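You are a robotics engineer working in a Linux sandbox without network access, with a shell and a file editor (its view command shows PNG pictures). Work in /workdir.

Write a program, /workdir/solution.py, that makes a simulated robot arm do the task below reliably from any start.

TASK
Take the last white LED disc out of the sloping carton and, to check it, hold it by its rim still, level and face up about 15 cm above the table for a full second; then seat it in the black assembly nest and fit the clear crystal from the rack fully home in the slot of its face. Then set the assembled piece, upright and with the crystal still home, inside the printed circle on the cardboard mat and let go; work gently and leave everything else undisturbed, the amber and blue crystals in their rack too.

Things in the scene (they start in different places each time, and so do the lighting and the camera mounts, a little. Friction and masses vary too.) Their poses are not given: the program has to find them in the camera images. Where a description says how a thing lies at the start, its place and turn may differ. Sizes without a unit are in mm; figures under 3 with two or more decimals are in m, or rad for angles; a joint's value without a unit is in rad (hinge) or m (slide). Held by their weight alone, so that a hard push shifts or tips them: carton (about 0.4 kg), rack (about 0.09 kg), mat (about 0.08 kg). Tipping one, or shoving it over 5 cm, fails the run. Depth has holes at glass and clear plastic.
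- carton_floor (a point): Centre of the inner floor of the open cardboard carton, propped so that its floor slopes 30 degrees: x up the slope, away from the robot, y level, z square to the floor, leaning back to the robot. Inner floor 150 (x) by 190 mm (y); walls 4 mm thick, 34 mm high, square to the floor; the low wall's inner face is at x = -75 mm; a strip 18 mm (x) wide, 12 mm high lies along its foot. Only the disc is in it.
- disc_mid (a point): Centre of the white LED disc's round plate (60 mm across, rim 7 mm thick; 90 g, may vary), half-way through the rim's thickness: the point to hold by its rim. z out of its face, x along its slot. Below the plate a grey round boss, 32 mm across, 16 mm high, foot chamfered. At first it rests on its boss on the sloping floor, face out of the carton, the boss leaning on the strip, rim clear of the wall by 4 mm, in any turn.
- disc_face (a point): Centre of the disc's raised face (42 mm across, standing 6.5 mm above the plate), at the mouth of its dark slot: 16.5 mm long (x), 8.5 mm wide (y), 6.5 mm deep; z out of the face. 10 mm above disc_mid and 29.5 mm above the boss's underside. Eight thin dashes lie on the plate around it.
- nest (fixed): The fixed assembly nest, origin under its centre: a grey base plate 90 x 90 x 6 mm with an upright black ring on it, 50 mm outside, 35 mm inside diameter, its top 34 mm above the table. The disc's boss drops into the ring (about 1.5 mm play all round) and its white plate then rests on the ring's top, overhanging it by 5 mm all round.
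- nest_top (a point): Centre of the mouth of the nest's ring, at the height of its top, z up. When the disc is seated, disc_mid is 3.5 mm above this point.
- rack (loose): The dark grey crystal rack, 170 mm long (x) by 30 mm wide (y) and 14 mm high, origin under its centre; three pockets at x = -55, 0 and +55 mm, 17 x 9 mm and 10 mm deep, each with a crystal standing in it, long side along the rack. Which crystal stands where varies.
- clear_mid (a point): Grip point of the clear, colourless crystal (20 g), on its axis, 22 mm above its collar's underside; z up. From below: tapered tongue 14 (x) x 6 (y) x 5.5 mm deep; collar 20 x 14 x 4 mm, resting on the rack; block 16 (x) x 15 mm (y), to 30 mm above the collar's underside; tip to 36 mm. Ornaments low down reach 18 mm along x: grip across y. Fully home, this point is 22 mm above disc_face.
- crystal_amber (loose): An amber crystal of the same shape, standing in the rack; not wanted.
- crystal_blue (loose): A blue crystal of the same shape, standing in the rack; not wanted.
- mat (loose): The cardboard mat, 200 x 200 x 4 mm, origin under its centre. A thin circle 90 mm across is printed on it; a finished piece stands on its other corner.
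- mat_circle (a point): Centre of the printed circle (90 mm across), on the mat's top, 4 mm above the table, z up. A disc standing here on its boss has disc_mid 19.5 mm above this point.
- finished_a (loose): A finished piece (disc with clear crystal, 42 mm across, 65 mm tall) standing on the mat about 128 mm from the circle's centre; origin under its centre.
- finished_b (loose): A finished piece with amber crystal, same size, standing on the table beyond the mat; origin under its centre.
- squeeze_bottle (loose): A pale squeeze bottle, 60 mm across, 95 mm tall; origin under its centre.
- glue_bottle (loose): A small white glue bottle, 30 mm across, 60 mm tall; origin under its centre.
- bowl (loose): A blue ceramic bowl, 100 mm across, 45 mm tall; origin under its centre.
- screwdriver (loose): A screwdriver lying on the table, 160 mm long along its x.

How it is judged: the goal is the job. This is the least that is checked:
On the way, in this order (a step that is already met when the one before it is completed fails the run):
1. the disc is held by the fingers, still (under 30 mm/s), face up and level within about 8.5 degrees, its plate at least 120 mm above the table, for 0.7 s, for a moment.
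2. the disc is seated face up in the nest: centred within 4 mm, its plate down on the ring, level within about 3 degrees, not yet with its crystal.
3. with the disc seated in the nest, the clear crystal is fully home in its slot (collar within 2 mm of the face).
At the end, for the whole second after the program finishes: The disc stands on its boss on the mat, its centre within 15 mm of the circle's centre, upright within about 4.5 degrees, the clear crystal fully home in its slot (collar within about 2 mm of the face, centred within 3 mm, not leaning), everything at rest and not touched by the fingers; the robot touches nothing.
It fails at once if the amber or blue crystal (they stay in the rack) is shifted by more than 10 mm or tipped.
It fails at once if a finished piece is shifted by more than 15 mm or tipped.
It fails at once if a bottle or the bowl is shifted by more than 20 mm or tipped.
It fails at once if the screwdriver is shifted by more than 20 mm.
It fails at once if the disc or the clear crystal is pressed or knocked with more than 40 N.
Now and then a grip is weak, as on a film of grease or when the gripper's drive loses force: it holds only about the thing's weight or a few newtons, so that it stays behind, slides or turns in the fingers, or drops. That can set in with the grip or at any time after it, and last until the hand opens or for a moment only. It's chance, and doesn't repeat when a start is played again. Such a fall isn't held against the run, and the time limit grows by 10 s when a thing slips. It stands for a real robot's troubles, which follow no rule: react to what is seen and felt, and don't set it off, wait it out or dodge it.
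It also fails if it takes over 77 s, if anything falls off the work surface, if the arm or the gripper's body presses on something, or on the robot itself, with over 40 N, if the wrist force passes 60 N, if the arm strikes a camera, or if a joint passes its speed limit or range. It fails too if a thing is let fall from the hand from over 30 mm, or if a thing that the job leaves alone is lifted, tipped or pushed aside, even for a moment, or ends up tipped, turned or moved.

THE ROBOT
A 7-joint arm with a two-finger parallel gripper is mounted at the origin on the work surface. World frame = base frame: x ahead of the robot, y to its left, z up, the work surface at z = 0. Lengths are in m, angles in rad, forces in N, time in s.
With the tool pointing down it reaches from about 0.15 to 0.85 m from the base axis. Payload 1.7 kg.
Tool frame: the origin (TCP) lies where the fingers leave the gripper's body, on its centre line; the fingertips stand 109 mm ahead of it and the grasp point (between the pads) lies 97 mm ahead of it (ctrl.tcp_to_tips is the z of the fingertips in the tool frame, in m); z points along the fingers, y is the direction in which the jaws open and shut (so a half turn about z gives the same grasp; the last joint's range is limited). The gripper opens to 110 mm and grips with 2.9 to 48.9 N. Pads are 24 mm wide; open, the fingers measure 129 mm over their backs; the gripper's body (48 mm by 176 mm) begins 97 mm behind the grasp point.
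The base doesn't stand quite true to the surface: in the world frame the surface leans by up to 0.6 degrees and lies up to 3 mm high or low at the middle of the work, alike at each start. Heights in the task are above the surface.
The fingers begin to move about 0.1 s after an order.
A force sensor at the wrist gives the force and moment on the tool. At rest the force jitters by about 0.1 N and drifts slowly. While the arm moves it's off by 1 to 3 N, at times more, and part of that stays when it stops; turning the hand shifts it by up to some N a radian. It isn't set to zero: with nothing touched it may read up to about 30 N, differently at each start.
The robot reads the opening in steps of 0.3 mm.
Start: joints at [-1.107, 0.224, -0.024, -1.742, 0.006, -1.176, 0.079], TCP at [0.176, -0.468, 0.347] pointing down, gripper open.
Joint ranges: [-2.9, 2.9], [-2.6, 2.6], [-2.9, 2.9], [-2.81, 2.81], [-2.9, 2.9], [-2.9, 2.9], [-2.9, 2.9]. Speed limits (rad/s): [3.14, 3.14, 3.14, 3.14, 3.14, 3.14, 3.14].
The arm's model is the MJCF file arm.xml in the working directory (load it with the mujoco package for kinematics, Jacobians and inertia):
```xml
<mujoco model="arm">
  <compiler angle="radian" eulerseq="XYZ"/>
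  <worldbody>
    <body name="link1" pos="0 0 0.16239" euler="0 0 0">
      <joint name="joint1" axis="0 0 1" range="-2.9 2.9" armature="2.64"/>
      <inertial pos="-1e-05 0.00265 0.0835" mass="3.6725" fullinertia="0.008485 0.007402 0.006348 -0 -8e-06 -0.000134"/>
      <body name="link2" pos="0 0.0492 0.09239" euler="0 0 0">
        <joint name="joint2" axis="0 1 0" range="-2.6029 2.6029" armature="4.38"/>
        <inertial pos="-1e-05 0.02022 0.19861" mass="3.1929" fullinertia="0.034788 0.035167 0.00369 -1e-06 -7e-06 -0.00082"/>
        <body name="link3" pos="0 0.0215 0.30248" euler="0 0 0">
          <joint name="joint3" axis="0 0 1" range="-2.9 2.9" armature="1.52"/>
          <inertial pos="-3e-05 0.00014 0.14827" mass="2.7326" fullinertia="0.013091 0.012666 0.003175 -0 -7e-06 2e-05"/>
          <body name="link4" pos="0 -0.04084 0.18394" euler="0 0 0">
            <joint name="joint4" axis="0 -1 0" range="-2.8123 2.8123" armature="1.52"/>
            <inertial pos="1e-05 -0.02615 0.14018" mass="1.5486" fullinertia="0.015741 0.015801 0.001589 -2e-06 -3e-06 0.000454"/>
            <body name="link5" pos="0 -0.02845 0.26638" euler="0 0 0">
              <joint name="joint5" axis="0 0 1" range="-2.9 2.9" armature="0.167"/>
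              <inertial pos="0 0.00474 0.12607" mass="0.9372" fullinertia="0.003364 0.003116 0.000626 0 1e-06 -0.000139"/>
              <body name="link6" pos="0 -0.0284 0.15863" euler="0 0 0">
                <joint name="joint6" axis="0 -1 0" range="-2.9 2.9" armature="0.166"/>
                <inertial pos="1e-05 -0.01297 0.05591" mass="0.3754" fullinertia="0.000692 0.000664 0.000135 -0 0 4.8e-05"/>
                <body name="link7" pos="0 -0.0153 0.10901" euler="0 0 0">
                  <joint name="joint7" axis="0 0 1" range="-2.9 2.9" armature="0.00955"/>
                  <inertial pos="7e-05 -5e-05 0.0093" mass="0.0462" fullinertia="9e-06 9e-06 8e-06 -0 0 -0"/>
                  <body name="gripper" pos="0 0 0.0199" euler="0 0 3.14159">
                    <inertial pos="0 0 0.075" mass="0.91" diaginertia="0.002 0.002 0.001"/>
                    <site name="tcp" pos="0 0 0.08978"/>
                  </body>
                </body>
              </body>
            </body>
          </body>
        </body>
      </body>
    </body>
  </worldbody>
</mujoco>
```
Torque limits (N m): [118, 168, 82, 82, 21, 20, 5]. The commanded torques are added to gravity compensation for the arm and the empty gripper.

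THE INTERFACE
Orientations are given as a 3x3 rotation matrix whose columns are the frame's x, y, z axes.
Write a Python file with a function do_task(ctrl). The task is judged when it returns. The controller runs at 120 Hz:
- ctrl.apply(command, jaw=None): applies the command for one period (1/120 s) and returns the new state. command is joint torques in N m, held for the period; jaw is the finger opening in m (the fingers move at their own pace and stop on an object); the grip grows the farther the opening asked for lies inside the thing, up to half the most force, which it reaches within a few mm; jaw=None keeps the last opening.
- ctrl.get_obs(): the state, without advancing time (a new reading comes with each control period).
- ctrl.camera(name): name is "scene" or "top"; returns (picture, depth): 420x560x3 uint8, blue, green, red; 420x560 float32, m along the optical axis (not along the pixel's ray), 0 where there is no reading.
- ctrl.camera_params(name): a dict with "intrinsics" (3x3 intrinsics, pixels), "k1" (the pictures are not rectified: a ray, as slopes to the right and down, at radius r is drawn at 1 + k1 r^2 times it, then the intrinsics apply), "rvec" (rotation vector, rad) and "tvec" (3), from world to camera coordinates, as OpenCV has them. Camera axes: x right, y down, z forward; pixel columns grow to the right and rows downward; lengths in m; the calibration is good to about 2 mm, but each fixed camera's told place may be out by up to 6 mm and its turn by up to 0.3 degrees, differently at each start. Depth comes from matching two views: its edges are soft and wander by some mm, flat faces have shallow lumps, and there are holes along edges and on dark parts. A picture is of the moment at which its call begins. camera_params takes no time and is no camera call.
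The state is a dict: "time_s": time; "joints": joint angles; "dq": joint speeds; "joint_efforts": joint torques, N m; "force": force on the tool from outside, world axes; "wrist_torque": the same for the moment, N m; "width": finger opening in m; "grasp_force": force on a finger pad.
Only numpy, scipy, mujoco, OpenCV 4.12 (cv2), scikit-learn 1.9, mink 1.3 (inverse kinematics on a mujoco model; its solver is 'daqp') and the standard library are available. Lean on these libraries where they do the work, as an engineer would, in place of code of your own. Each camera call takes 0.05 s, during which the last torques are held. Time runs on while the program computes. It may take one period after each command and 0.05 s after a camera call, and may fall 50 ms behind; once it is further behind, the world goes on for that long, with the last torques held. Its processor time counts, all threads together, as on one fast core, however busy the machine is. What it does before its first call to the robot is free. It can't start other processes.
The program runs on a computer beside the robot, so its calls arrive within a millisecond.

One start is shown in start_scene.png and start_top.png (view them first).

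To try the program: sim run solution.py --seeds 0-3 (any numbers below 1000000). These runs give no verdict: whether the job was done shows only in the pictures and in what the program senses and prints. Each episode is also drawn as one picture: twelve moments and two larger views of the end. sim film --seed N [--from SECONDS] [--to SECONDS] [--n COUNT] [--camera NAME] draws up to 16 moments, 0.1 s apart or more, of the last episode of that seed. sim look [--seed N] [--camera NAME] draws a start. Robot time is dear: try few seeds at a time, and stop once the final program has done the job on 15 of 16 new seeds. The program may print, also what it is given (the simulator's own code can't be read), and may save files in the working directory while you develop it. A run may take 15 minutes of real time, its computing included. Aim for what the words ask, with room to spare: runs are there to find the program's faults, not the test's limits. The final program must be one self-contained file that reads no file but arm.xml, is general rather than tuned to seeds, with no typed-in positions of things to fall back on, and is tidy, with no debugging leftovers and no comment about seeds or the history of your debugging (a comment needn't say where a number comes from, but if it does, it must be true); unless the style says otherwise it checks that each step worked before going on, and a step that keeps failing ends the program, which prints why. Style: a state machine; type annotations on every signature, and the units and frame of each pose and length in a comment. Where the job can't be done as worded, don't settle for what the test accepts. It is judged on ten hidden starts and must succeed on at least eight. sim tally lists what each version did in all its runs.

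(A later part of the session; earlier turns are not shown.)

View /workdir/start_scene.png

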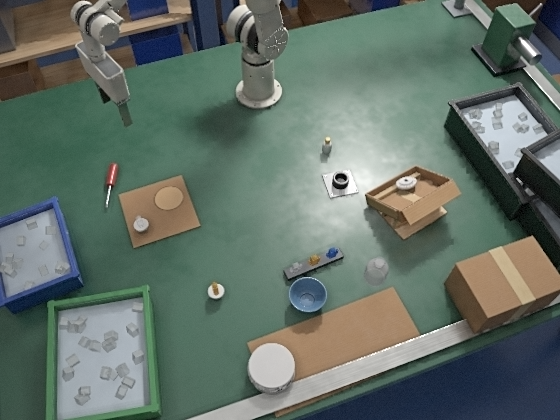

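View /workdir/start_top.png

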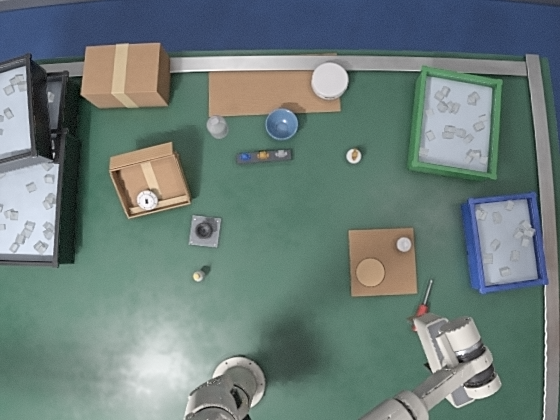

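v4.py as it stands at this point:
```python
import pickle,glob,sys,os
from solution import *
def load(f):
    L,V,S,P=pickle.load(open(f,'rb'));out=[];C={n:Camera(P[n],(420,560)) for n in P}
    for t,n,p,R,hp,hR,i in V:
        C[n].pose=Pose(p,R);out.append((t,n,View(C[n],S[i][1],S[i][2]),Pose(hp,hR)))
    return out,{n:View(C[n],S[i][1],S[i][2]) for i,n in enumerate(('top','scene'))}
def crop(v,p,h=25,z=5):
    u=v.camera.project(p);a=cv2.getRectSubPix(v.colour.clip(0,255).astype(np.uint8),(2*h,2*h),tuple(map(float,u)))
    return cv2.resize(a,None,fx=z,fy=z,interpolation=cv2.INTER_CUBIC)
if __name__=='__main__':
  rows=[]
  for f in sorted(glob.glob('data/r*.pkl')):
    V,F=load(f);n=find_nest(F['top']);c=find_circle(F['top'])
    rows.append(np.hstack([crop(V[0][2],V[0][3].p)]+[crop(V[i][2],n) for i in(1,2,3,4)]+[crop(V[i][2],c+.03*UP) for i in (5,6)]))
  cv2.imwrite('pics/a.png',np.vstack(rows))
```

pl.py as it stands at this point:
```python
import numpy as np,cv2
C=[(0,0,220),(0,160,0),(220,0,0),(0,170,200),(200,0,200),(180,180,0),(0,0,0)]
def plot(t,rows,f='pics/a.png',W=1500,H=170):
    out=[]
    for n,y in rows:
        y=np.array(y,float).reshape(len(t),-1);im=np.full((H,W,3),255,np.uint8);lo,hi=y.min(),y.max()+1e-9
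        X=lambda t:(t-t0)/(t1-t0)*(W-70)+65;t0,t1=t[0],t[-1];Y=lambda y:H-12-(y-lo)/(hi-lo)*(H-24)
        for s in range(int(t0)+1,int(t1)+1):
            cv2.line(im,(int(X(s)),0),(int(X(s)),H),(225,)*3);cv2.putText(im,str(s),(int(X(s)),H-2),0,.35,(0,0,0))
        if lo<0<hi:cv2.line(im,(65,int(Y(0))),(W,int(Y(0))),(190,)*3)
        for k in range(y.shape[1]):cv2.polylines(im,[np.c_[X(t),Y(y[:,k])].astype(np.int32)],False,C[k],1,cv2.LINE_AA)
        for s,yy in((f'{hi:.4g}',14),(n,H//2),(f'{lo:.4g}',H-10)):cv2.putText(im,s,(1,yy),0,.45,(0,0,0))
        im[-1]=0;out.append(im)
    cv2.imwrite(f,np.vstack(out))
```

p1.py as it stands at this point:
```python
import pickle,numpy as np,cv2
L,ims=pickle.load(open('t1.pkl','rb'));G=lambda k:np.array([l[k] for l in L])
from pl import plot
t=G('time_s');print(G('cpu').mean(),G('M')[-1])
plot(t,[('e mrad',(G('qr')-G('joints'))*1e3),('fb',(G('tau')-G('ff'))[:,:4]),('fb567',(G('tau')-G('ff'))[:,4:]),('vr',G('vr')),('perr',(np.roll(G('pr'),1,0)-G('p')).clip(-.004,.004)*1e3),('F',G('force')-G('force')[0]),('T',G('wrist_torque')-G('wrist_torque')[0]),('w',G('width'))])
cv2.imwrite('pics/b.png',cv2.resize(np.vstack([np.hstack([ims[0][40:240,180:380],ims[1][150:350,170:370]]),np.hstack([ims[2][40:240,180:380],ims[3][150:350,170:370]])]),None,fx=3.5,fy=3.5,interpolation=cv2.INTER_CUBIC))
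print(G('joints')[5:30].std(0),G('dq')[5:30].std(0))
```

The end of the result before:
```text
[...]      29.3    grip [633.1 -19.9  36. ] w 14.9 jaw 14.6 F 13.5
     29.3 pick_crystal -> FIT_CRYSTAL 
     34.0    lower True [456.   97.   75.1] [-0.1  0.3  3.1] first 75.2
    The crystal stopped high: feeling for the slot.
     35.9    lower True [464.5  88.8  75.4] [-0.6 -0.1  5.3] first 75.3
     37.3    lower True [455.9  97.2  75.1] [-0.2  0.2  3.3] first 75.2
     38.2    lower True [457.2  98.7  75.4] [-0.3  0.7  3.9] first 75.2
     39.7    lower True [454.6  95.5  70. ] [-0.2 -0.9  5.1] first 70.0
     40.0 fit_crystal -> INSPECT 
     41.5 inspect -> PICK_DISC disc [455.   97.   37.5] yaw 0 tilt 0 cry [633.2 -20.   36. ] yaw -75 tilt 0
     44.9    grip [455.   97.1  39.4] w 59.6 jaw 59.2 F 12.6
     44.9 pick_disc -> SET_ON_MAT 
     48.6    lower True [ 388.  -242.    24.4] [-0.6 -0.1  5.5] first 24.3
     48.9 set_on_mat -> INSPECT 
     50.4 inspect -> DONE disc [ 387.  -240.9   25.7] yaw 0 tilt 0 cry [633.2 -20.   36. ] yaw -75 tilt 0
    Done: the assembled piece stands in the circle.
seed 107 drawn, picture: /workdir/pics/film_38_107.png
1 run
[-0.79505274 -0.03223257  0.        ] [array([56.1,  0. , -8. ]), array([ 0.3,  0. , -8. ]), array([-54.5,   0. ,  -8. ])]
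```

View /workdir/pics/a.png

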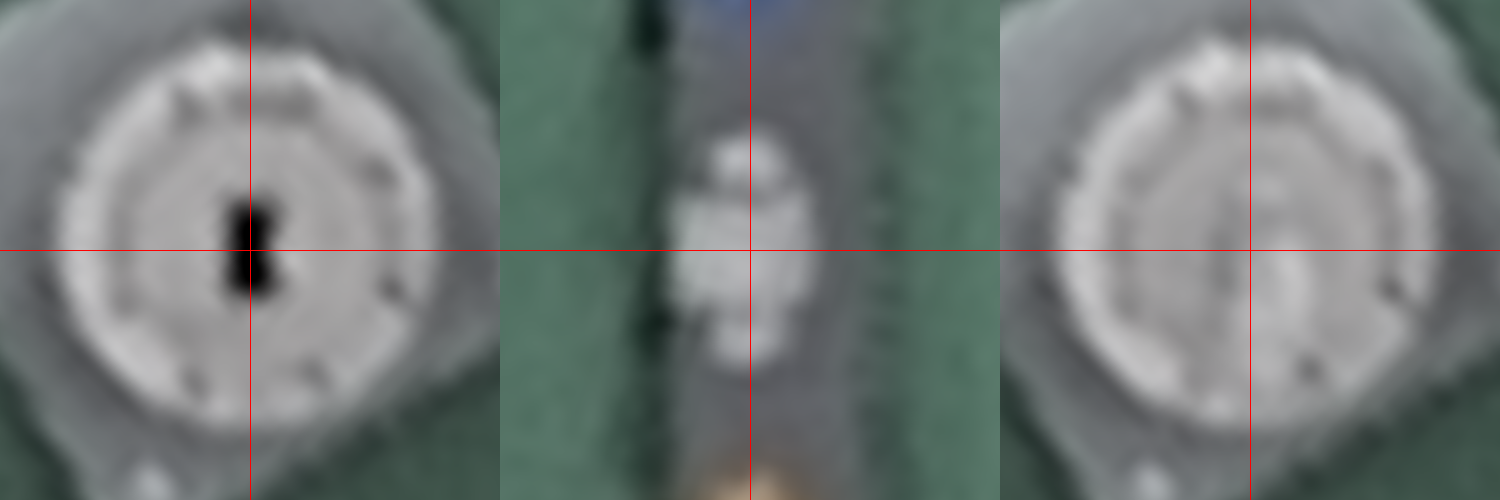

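```bash
cd /workdir; awk 'length>100' solution.py; md5sum solution.py; sim run solution.py --seeds 200-215 | grep -v 'printed:' | sed 's/peaks (.*limit)://'; python - <<'E'
import cv2,numpy as np,glob
I=[cv2.imread(glob.glob(f'pics/film_*_{i}.png')[0]) for i in range(200,216)]
o=[cv2.resize(im[780:1000,70:470],None,fx=1.2,fy=1.2,interpolation=cv2.INTER_CUBIC) for im in I]
s=[cv2.resize(im[810:1030,710:1110],None,fx=1.2,fy=1.2,interpolation=cv2.INTER_CUBIC) for im in I]
cv2.imwrite('pics/a.png',np.vstack([np.hstack(o[i:i+4]) for i in range(0,16,4)]))
cv2.imwrite('pics/b.png',np.vstack([np.hstack(s[i:i+4]) for i in range(0,16,4)]))
E
sim tally | tail -30
```

View /workdir/pics/a.png

View /workdir/pics/b.png

```text
11167326b8f20c08b4da72d03a92bd5a  solution.py
seed 200: ran (45.93 s, 0.28 s of it while the program computed)
   {'wrist_N': 8.84, 'joint_speed': 0.67}
    Done: the assembled piece stands in the circle.
seed 201: ran (43.72 s, 0.28 s of it while the program computed)
   {'wrist_N': 8.68, 'joint_speed': 0.66}
    Done: the assembled piece stands in the circle.
seed 202: ran (45.08 s, 0.35 s of it while the program computed)
   {'wrist_N': 8.1, 'joint_speed': 0.66}
    Done: the assembled piece stands in the circle.
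seed 203: ran (45.16 s, 0.3 s of it while the program computed)
   {'wrist_N': 8.12, 'joint_speed': 0.66}
    Done: the assembled piece stands in the circle.
seed 204: ran (48.03 s, 0.23 s of it while the program computed)
   {'wrist_N': 5.67, 'joint_speed': 0.67}
    Done: the assembled piece stands in the circle.
seed 205: ran (43.44 s, 0.21 s of it while the program computed)
   {'wrist_N': 8.2, 'joint_speed': 0.66}
    Done: the assembled piece stands in the circle.
seed 206: ran (44.63 s, 0.26 s of it while the program computed)
   {'wrist_N': 8.27, 'joint_speed': 0.67}
    Done: the assembled piece stands in the circle.
seed 207: ran (45.64 s, 0.27 s of it while the program computed)
   {'wrist_N': 7.34, 'joint_speed': 0.69}
    Done: the assembled piece stands in the circle.
seed 208: ran (45.38 s, 0.19 s of it while the program computed)
   {'wrist_N': 8.33, 'joint_speed': 0.66}
    Done: the assembled piece stands in the circle.
seed 209: ran (51.24 s, 0.19 s of it while the program computed)
   {'wrist_N': 8.83, 'joint_speed': 0.66}
    The crystal stopped high: feeling for the slot.
    Done: the assembled piece stands in the circle.
seed 210: ran (45.64 s, 0.18 s of it while the program computed)
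   {'wrist_N': 8.5, 'joint_speed': 0.66}
    Done: the assembled piece stands in the circle.
seed 211: ran (45.51 s, 0.18 s of it while the program computed)
   {'wrist_N': 9.53, 'joint_speed': 0.66}
    Done: the assembled piece stands in the circle.
seed 212: ran (45.95 s, 0.3 s of it while the program computed)
   {'wrist_N': 8.08, 'joint_speed': 0.67}
    Done: the assembled piece stands in the circle.
seed 213: ran (47.29 s, 0.18 s of it while the program computed)
   {'wrist_N': 8.52, 'joint_speed': 0.67}
    Done: the assembled piece stands in the circle.
seed 214: ran (45.08 s, 0.23 s of it while the program computed)
   {'wrist_N': 7.9, 'joint_speed': 0.67}
    Done: the assembled piece stands in the circle.
seed 215: ran (44.51 s, 0.26 s of it while the program computed)
   {'wrist_N': 6.64, 'joint_speed': 0.66}
    Done: the assembled piece stands in the circle.
seed 200 drawn, picture: /workdir/pics/film_54_200.png
seed 201 drawn, picture: /workdir/pics/film_54_201.png
seed 202 drawn, picture: /workdir/pics/film_54_202.png
seed 203 drawn, picture: /workdir/pics/film_54_203.png
seed 204 drawn, picture: /workdir/pics/film_54_204.png
seed 205 drawn, picture: /workdir/pics/film_54_205.png
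seed 206 drawn, picture: /workdir/pics/film_54_206.png
seed 207 drawn, picture: /workdir/pics/film_54_207.png
seed 208 drawn, picture: /workdir/pics/film_54_208.png
seed 209 drawn, picture: /workdir/pics/film_54_209.png
seed 210 drawn, picture: /workdir/pics/film_54_210.png
seed 211 drawn, picture: /workdir/pics/film_54_211.png
seed 212 drawn, picture: /workdir/pics/film_54_212.png
seed 213 drawn, picture: /workdir/pics/film_54_213.png
seed 214 drawn, picture: /workdir/pics/film_54_214.png
seed 215 drawn, picture: /workdir/pics/film_54_215.png
16 run
versions 1-5: 15 runs
version 6, dev.py: 1 runs, on seeds 0; peak wrist force 9 N, highest fall 1 mm, largest shift of a thing to be left alone 0 mm
version 7, dev.py: 6 runs, on seeds 1-6; peak wrist force 9 N, highest fall 2 mm, largest shift of a thing to be left alone 0 mm
version 8, dev_inj.py: 1 runs, on seeds 7; peak wrist force 8 N, highest fall 1 mm, largest shift of a thing to be left alone 0 mm
version 9, dev_inj.py: 1 runs, on seeds 8; peak wrist force 30 N, highest fall 68 mm, largest shift of a thing to be left alone 0 mm
version 10, dev_inj.py: 1 runs, on seeds 9; peak wrist force 9 N, highest fall 72 mm, largest shift of a thing to be left alone 0 mm
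version 11, dev_inj.py: 1 runs, on seeds 8; peak wrist force 9 N, highest fall 78 mm, largest shift of a thing to be left alone 8 mm
version 12, dev_inj.py: 1 runs, on seeds 9; peak wrist force 9 N, highest fall 82 mm, largest shift of a thing to be left alone 0 mm
version 13, dev_inj.py: 1 runs, on seeds 10; peak wrist force 12 N, highest fall 40 mm, largest shift of a thing to be left alone 1 mm
version 14, dev_inj.py: 1 runs, on seeds 11; peak wrist force 7 N, highest fall 83 mm, largest shift of a thing to be left alone 0 mm
version 15, solution.py: 8 runs, on seeds 100-107; peak wrist force 9 N, highest fall 1 mm, largest shift of a thing to be left alone 0 mm
version 16, dev.py: 1 runs, on seeds 107; peak wrist force 9 N, highest fall 1 mm, largest shift of a thing to be left alone 0 mm
version 17, solution.py as it stands: 16 runs, on seeds 200-215; peak wrist force 10 N, highest fall 1 mm, largest shift of a thing to be left alone 2 mm
```

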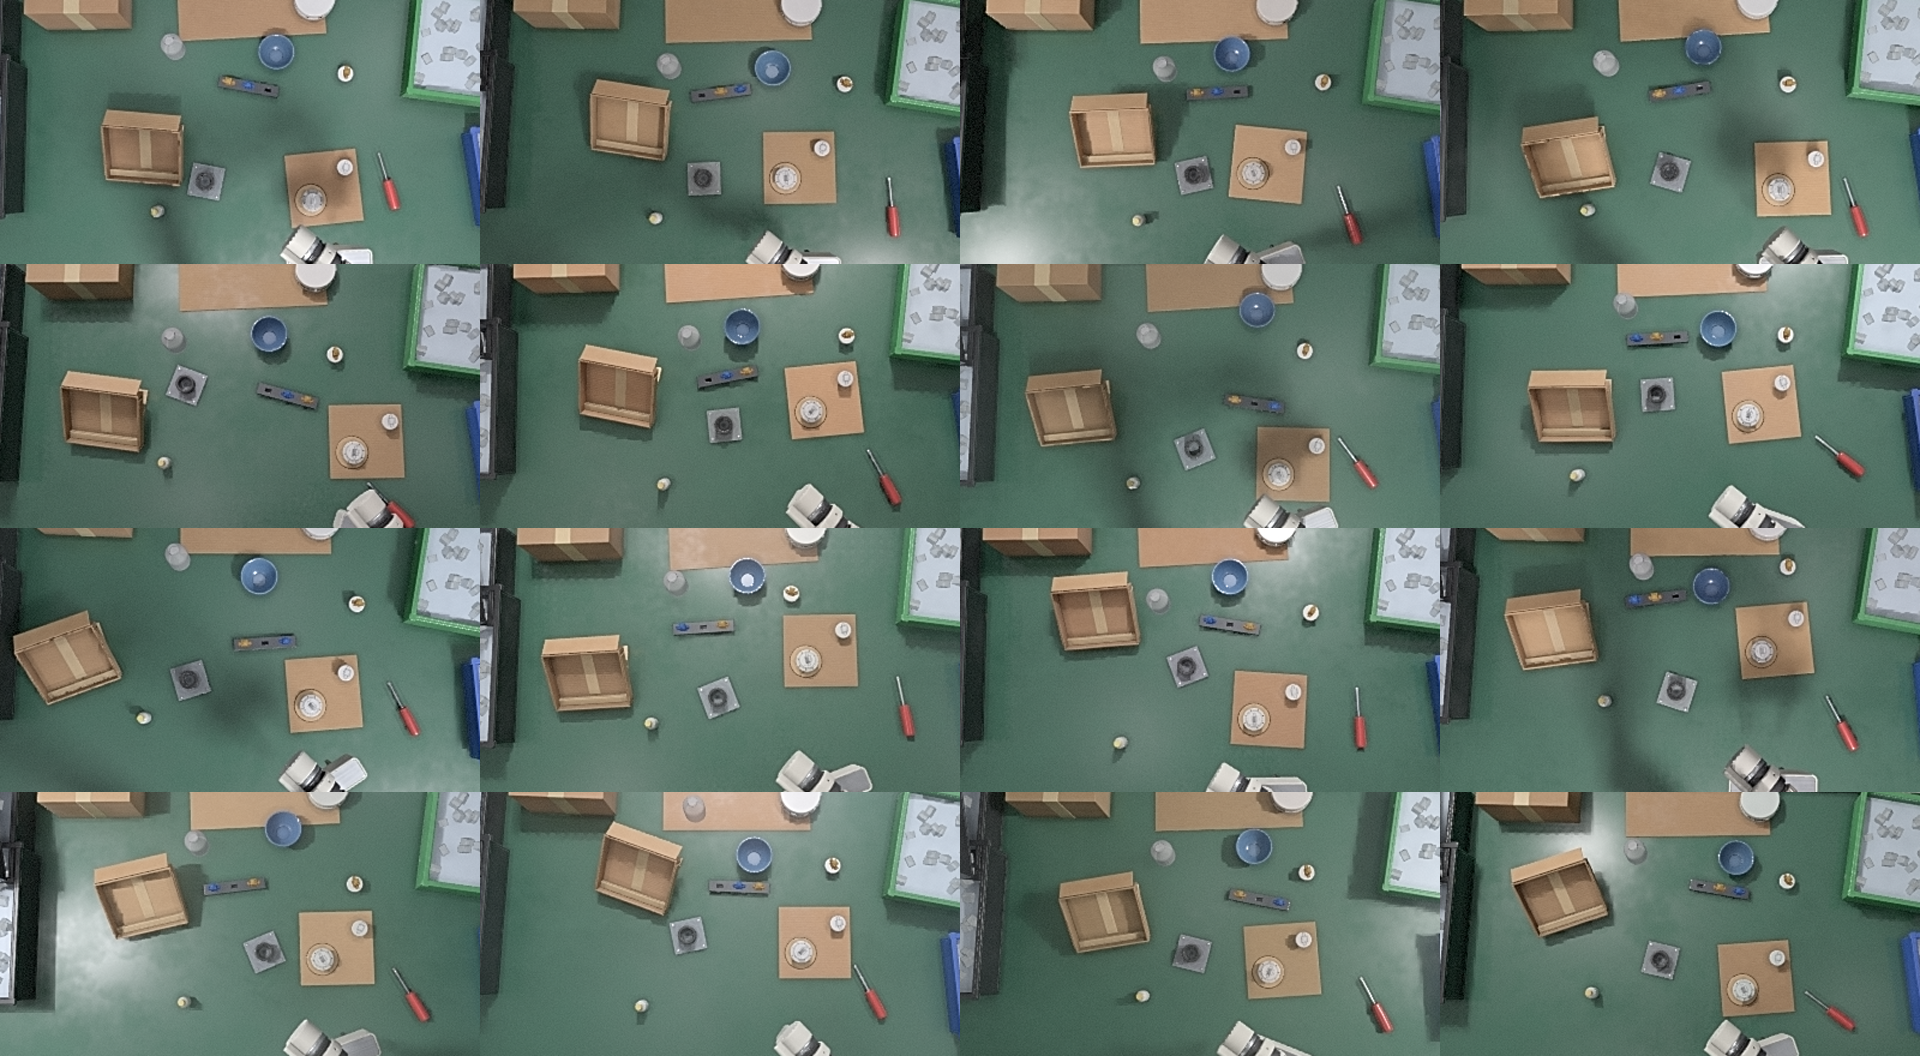

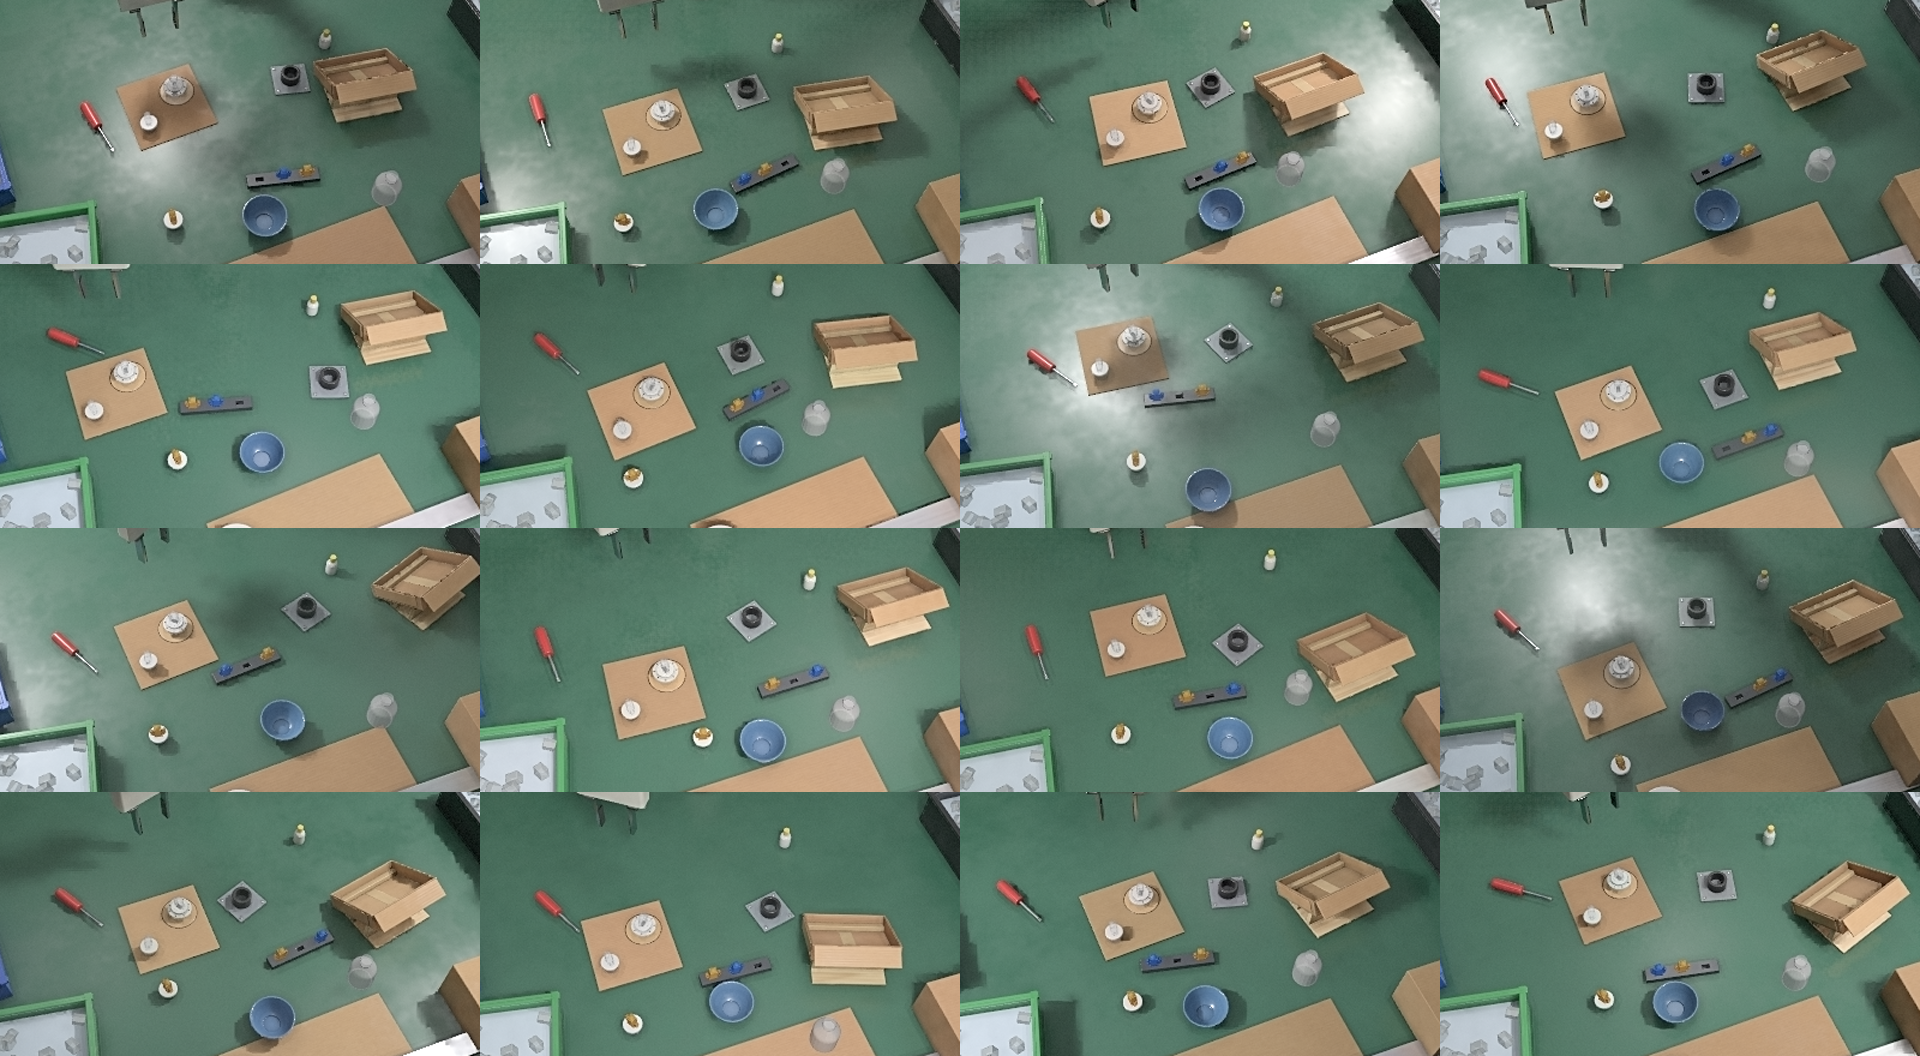

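```bash
cd /workdir; for s in $(seq 200 215); do sim film --seed $s --from 0 --to 43.3 --n 2 --camera top; done > films.txt; python - <<'E'
from v4 import *
o=[]
for l in open('films.txt'):
    im=cv2.imread(l.split()[-1]);h,w=im.shape[:2];w=h*4//3
    a,b=(cv2.GaussianBlur(x.astype(np.float32),(0,0),.7) for x in(im[:,:w],im[:,w:2*w]))
    o.append(cv2.resize(np.clip(128+4*(b-a),0,255).astype(np.uint8)[h//5:h*3//4,w//8:w*4//5],(480,290)))
V,F=load('data/r4077.pkl')
for i in(0,1,2,4):o.append(cv2.resize(np.clip(128+2*(V[i][2].colour-F['top'].colour),0,255).astype(np.uint8)[84:315,70:448],(480,290)))
cv2.imwrite('pics/a.png',np.vstack([np.hstack(o[i:i+4]) for i in range(0,20,4)]))
E
md5sum solution.py
```

View /workdir/pics/a.png

```text
11167326b8f20c08b4da72d03a92bd5a  solution.py
```

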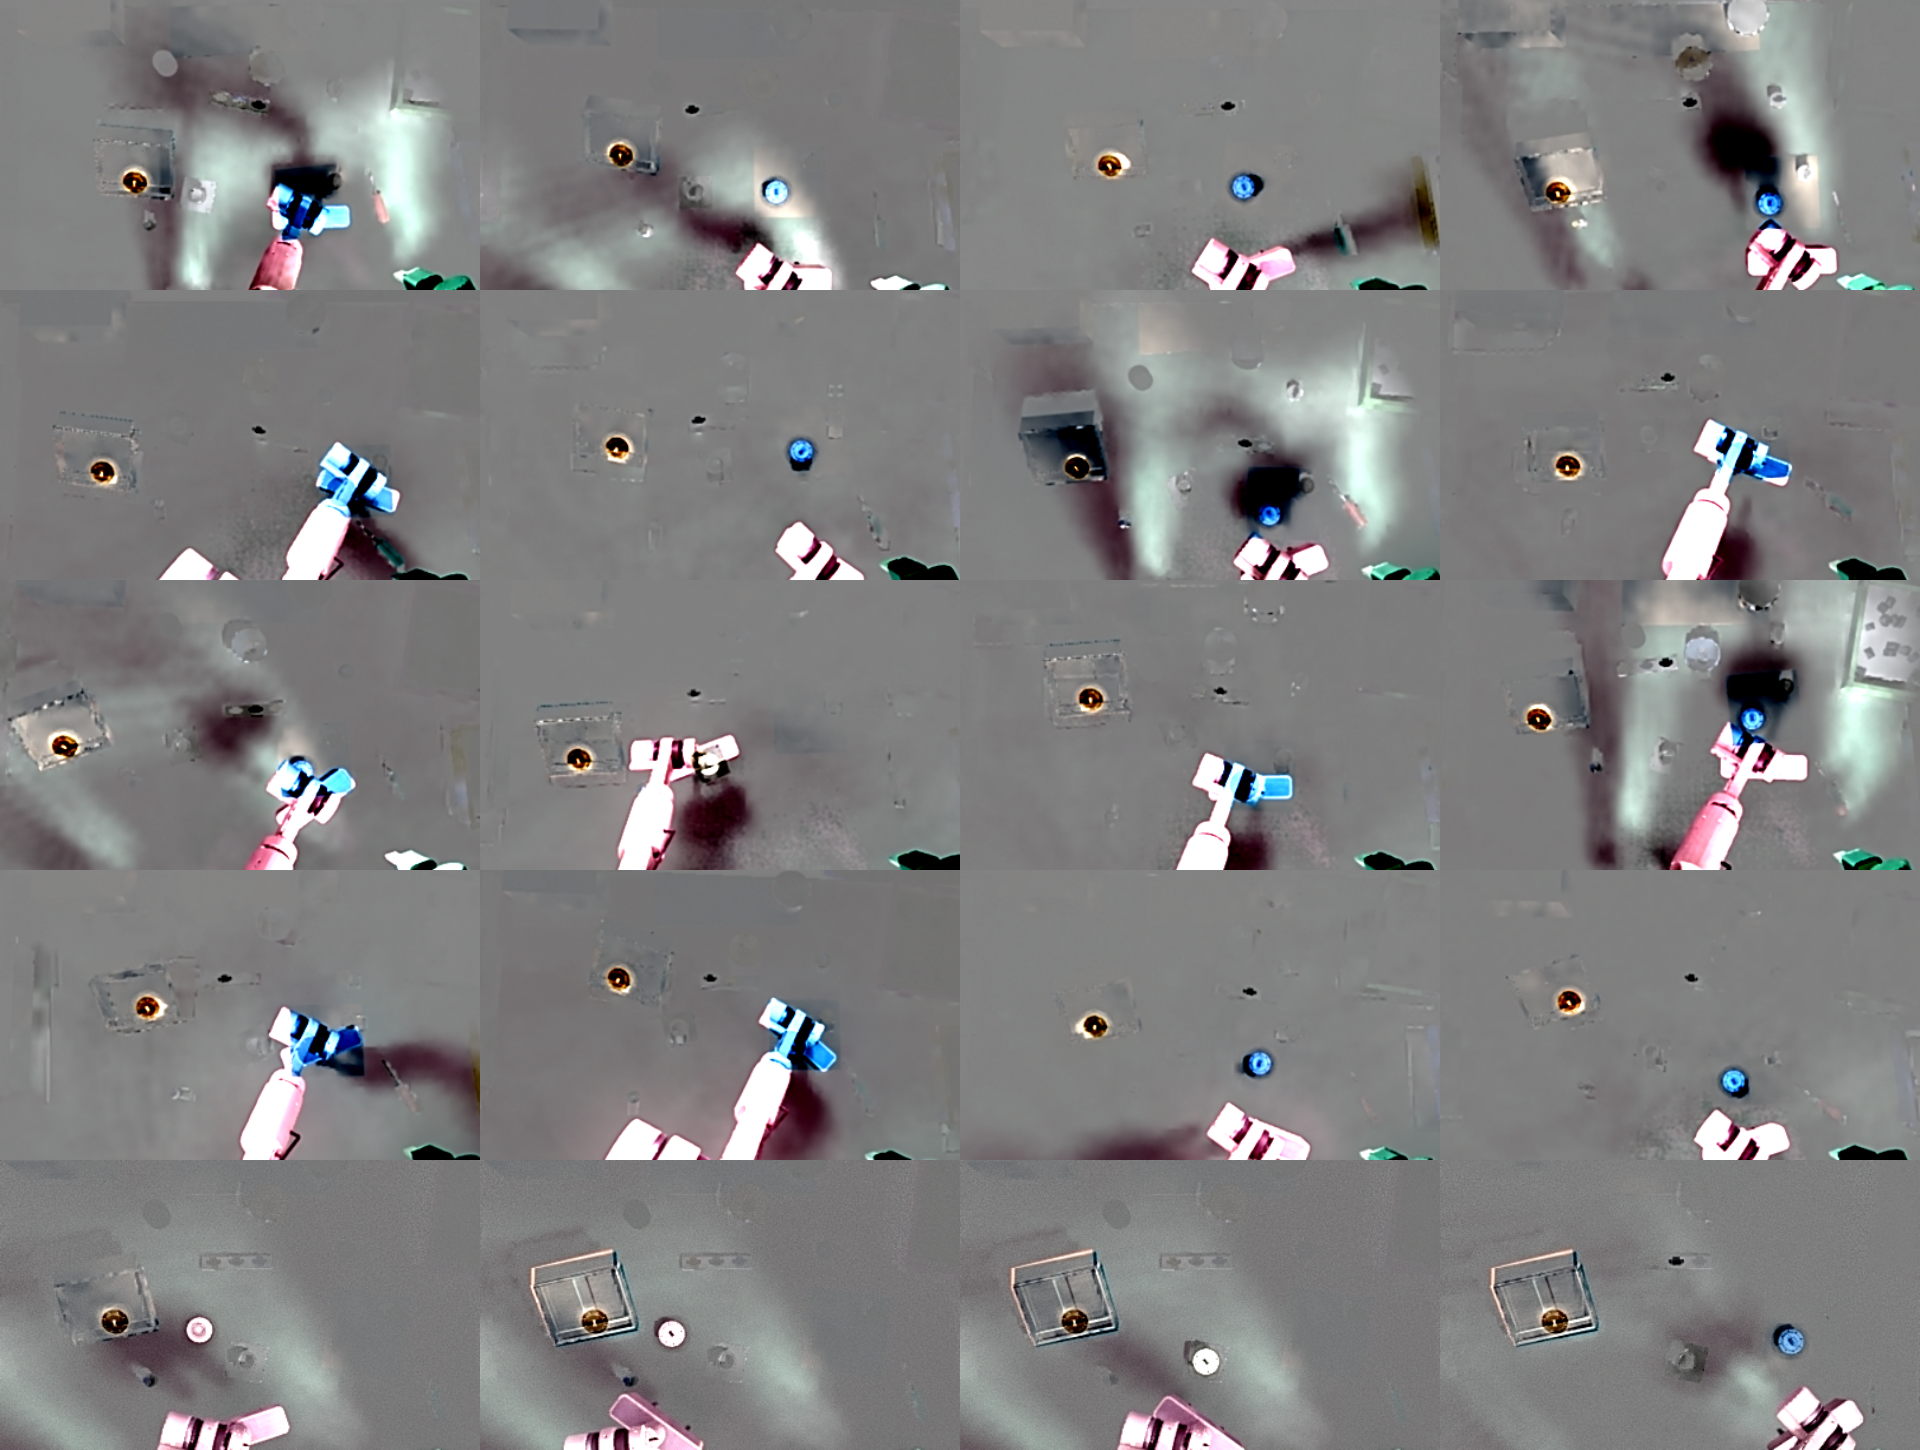

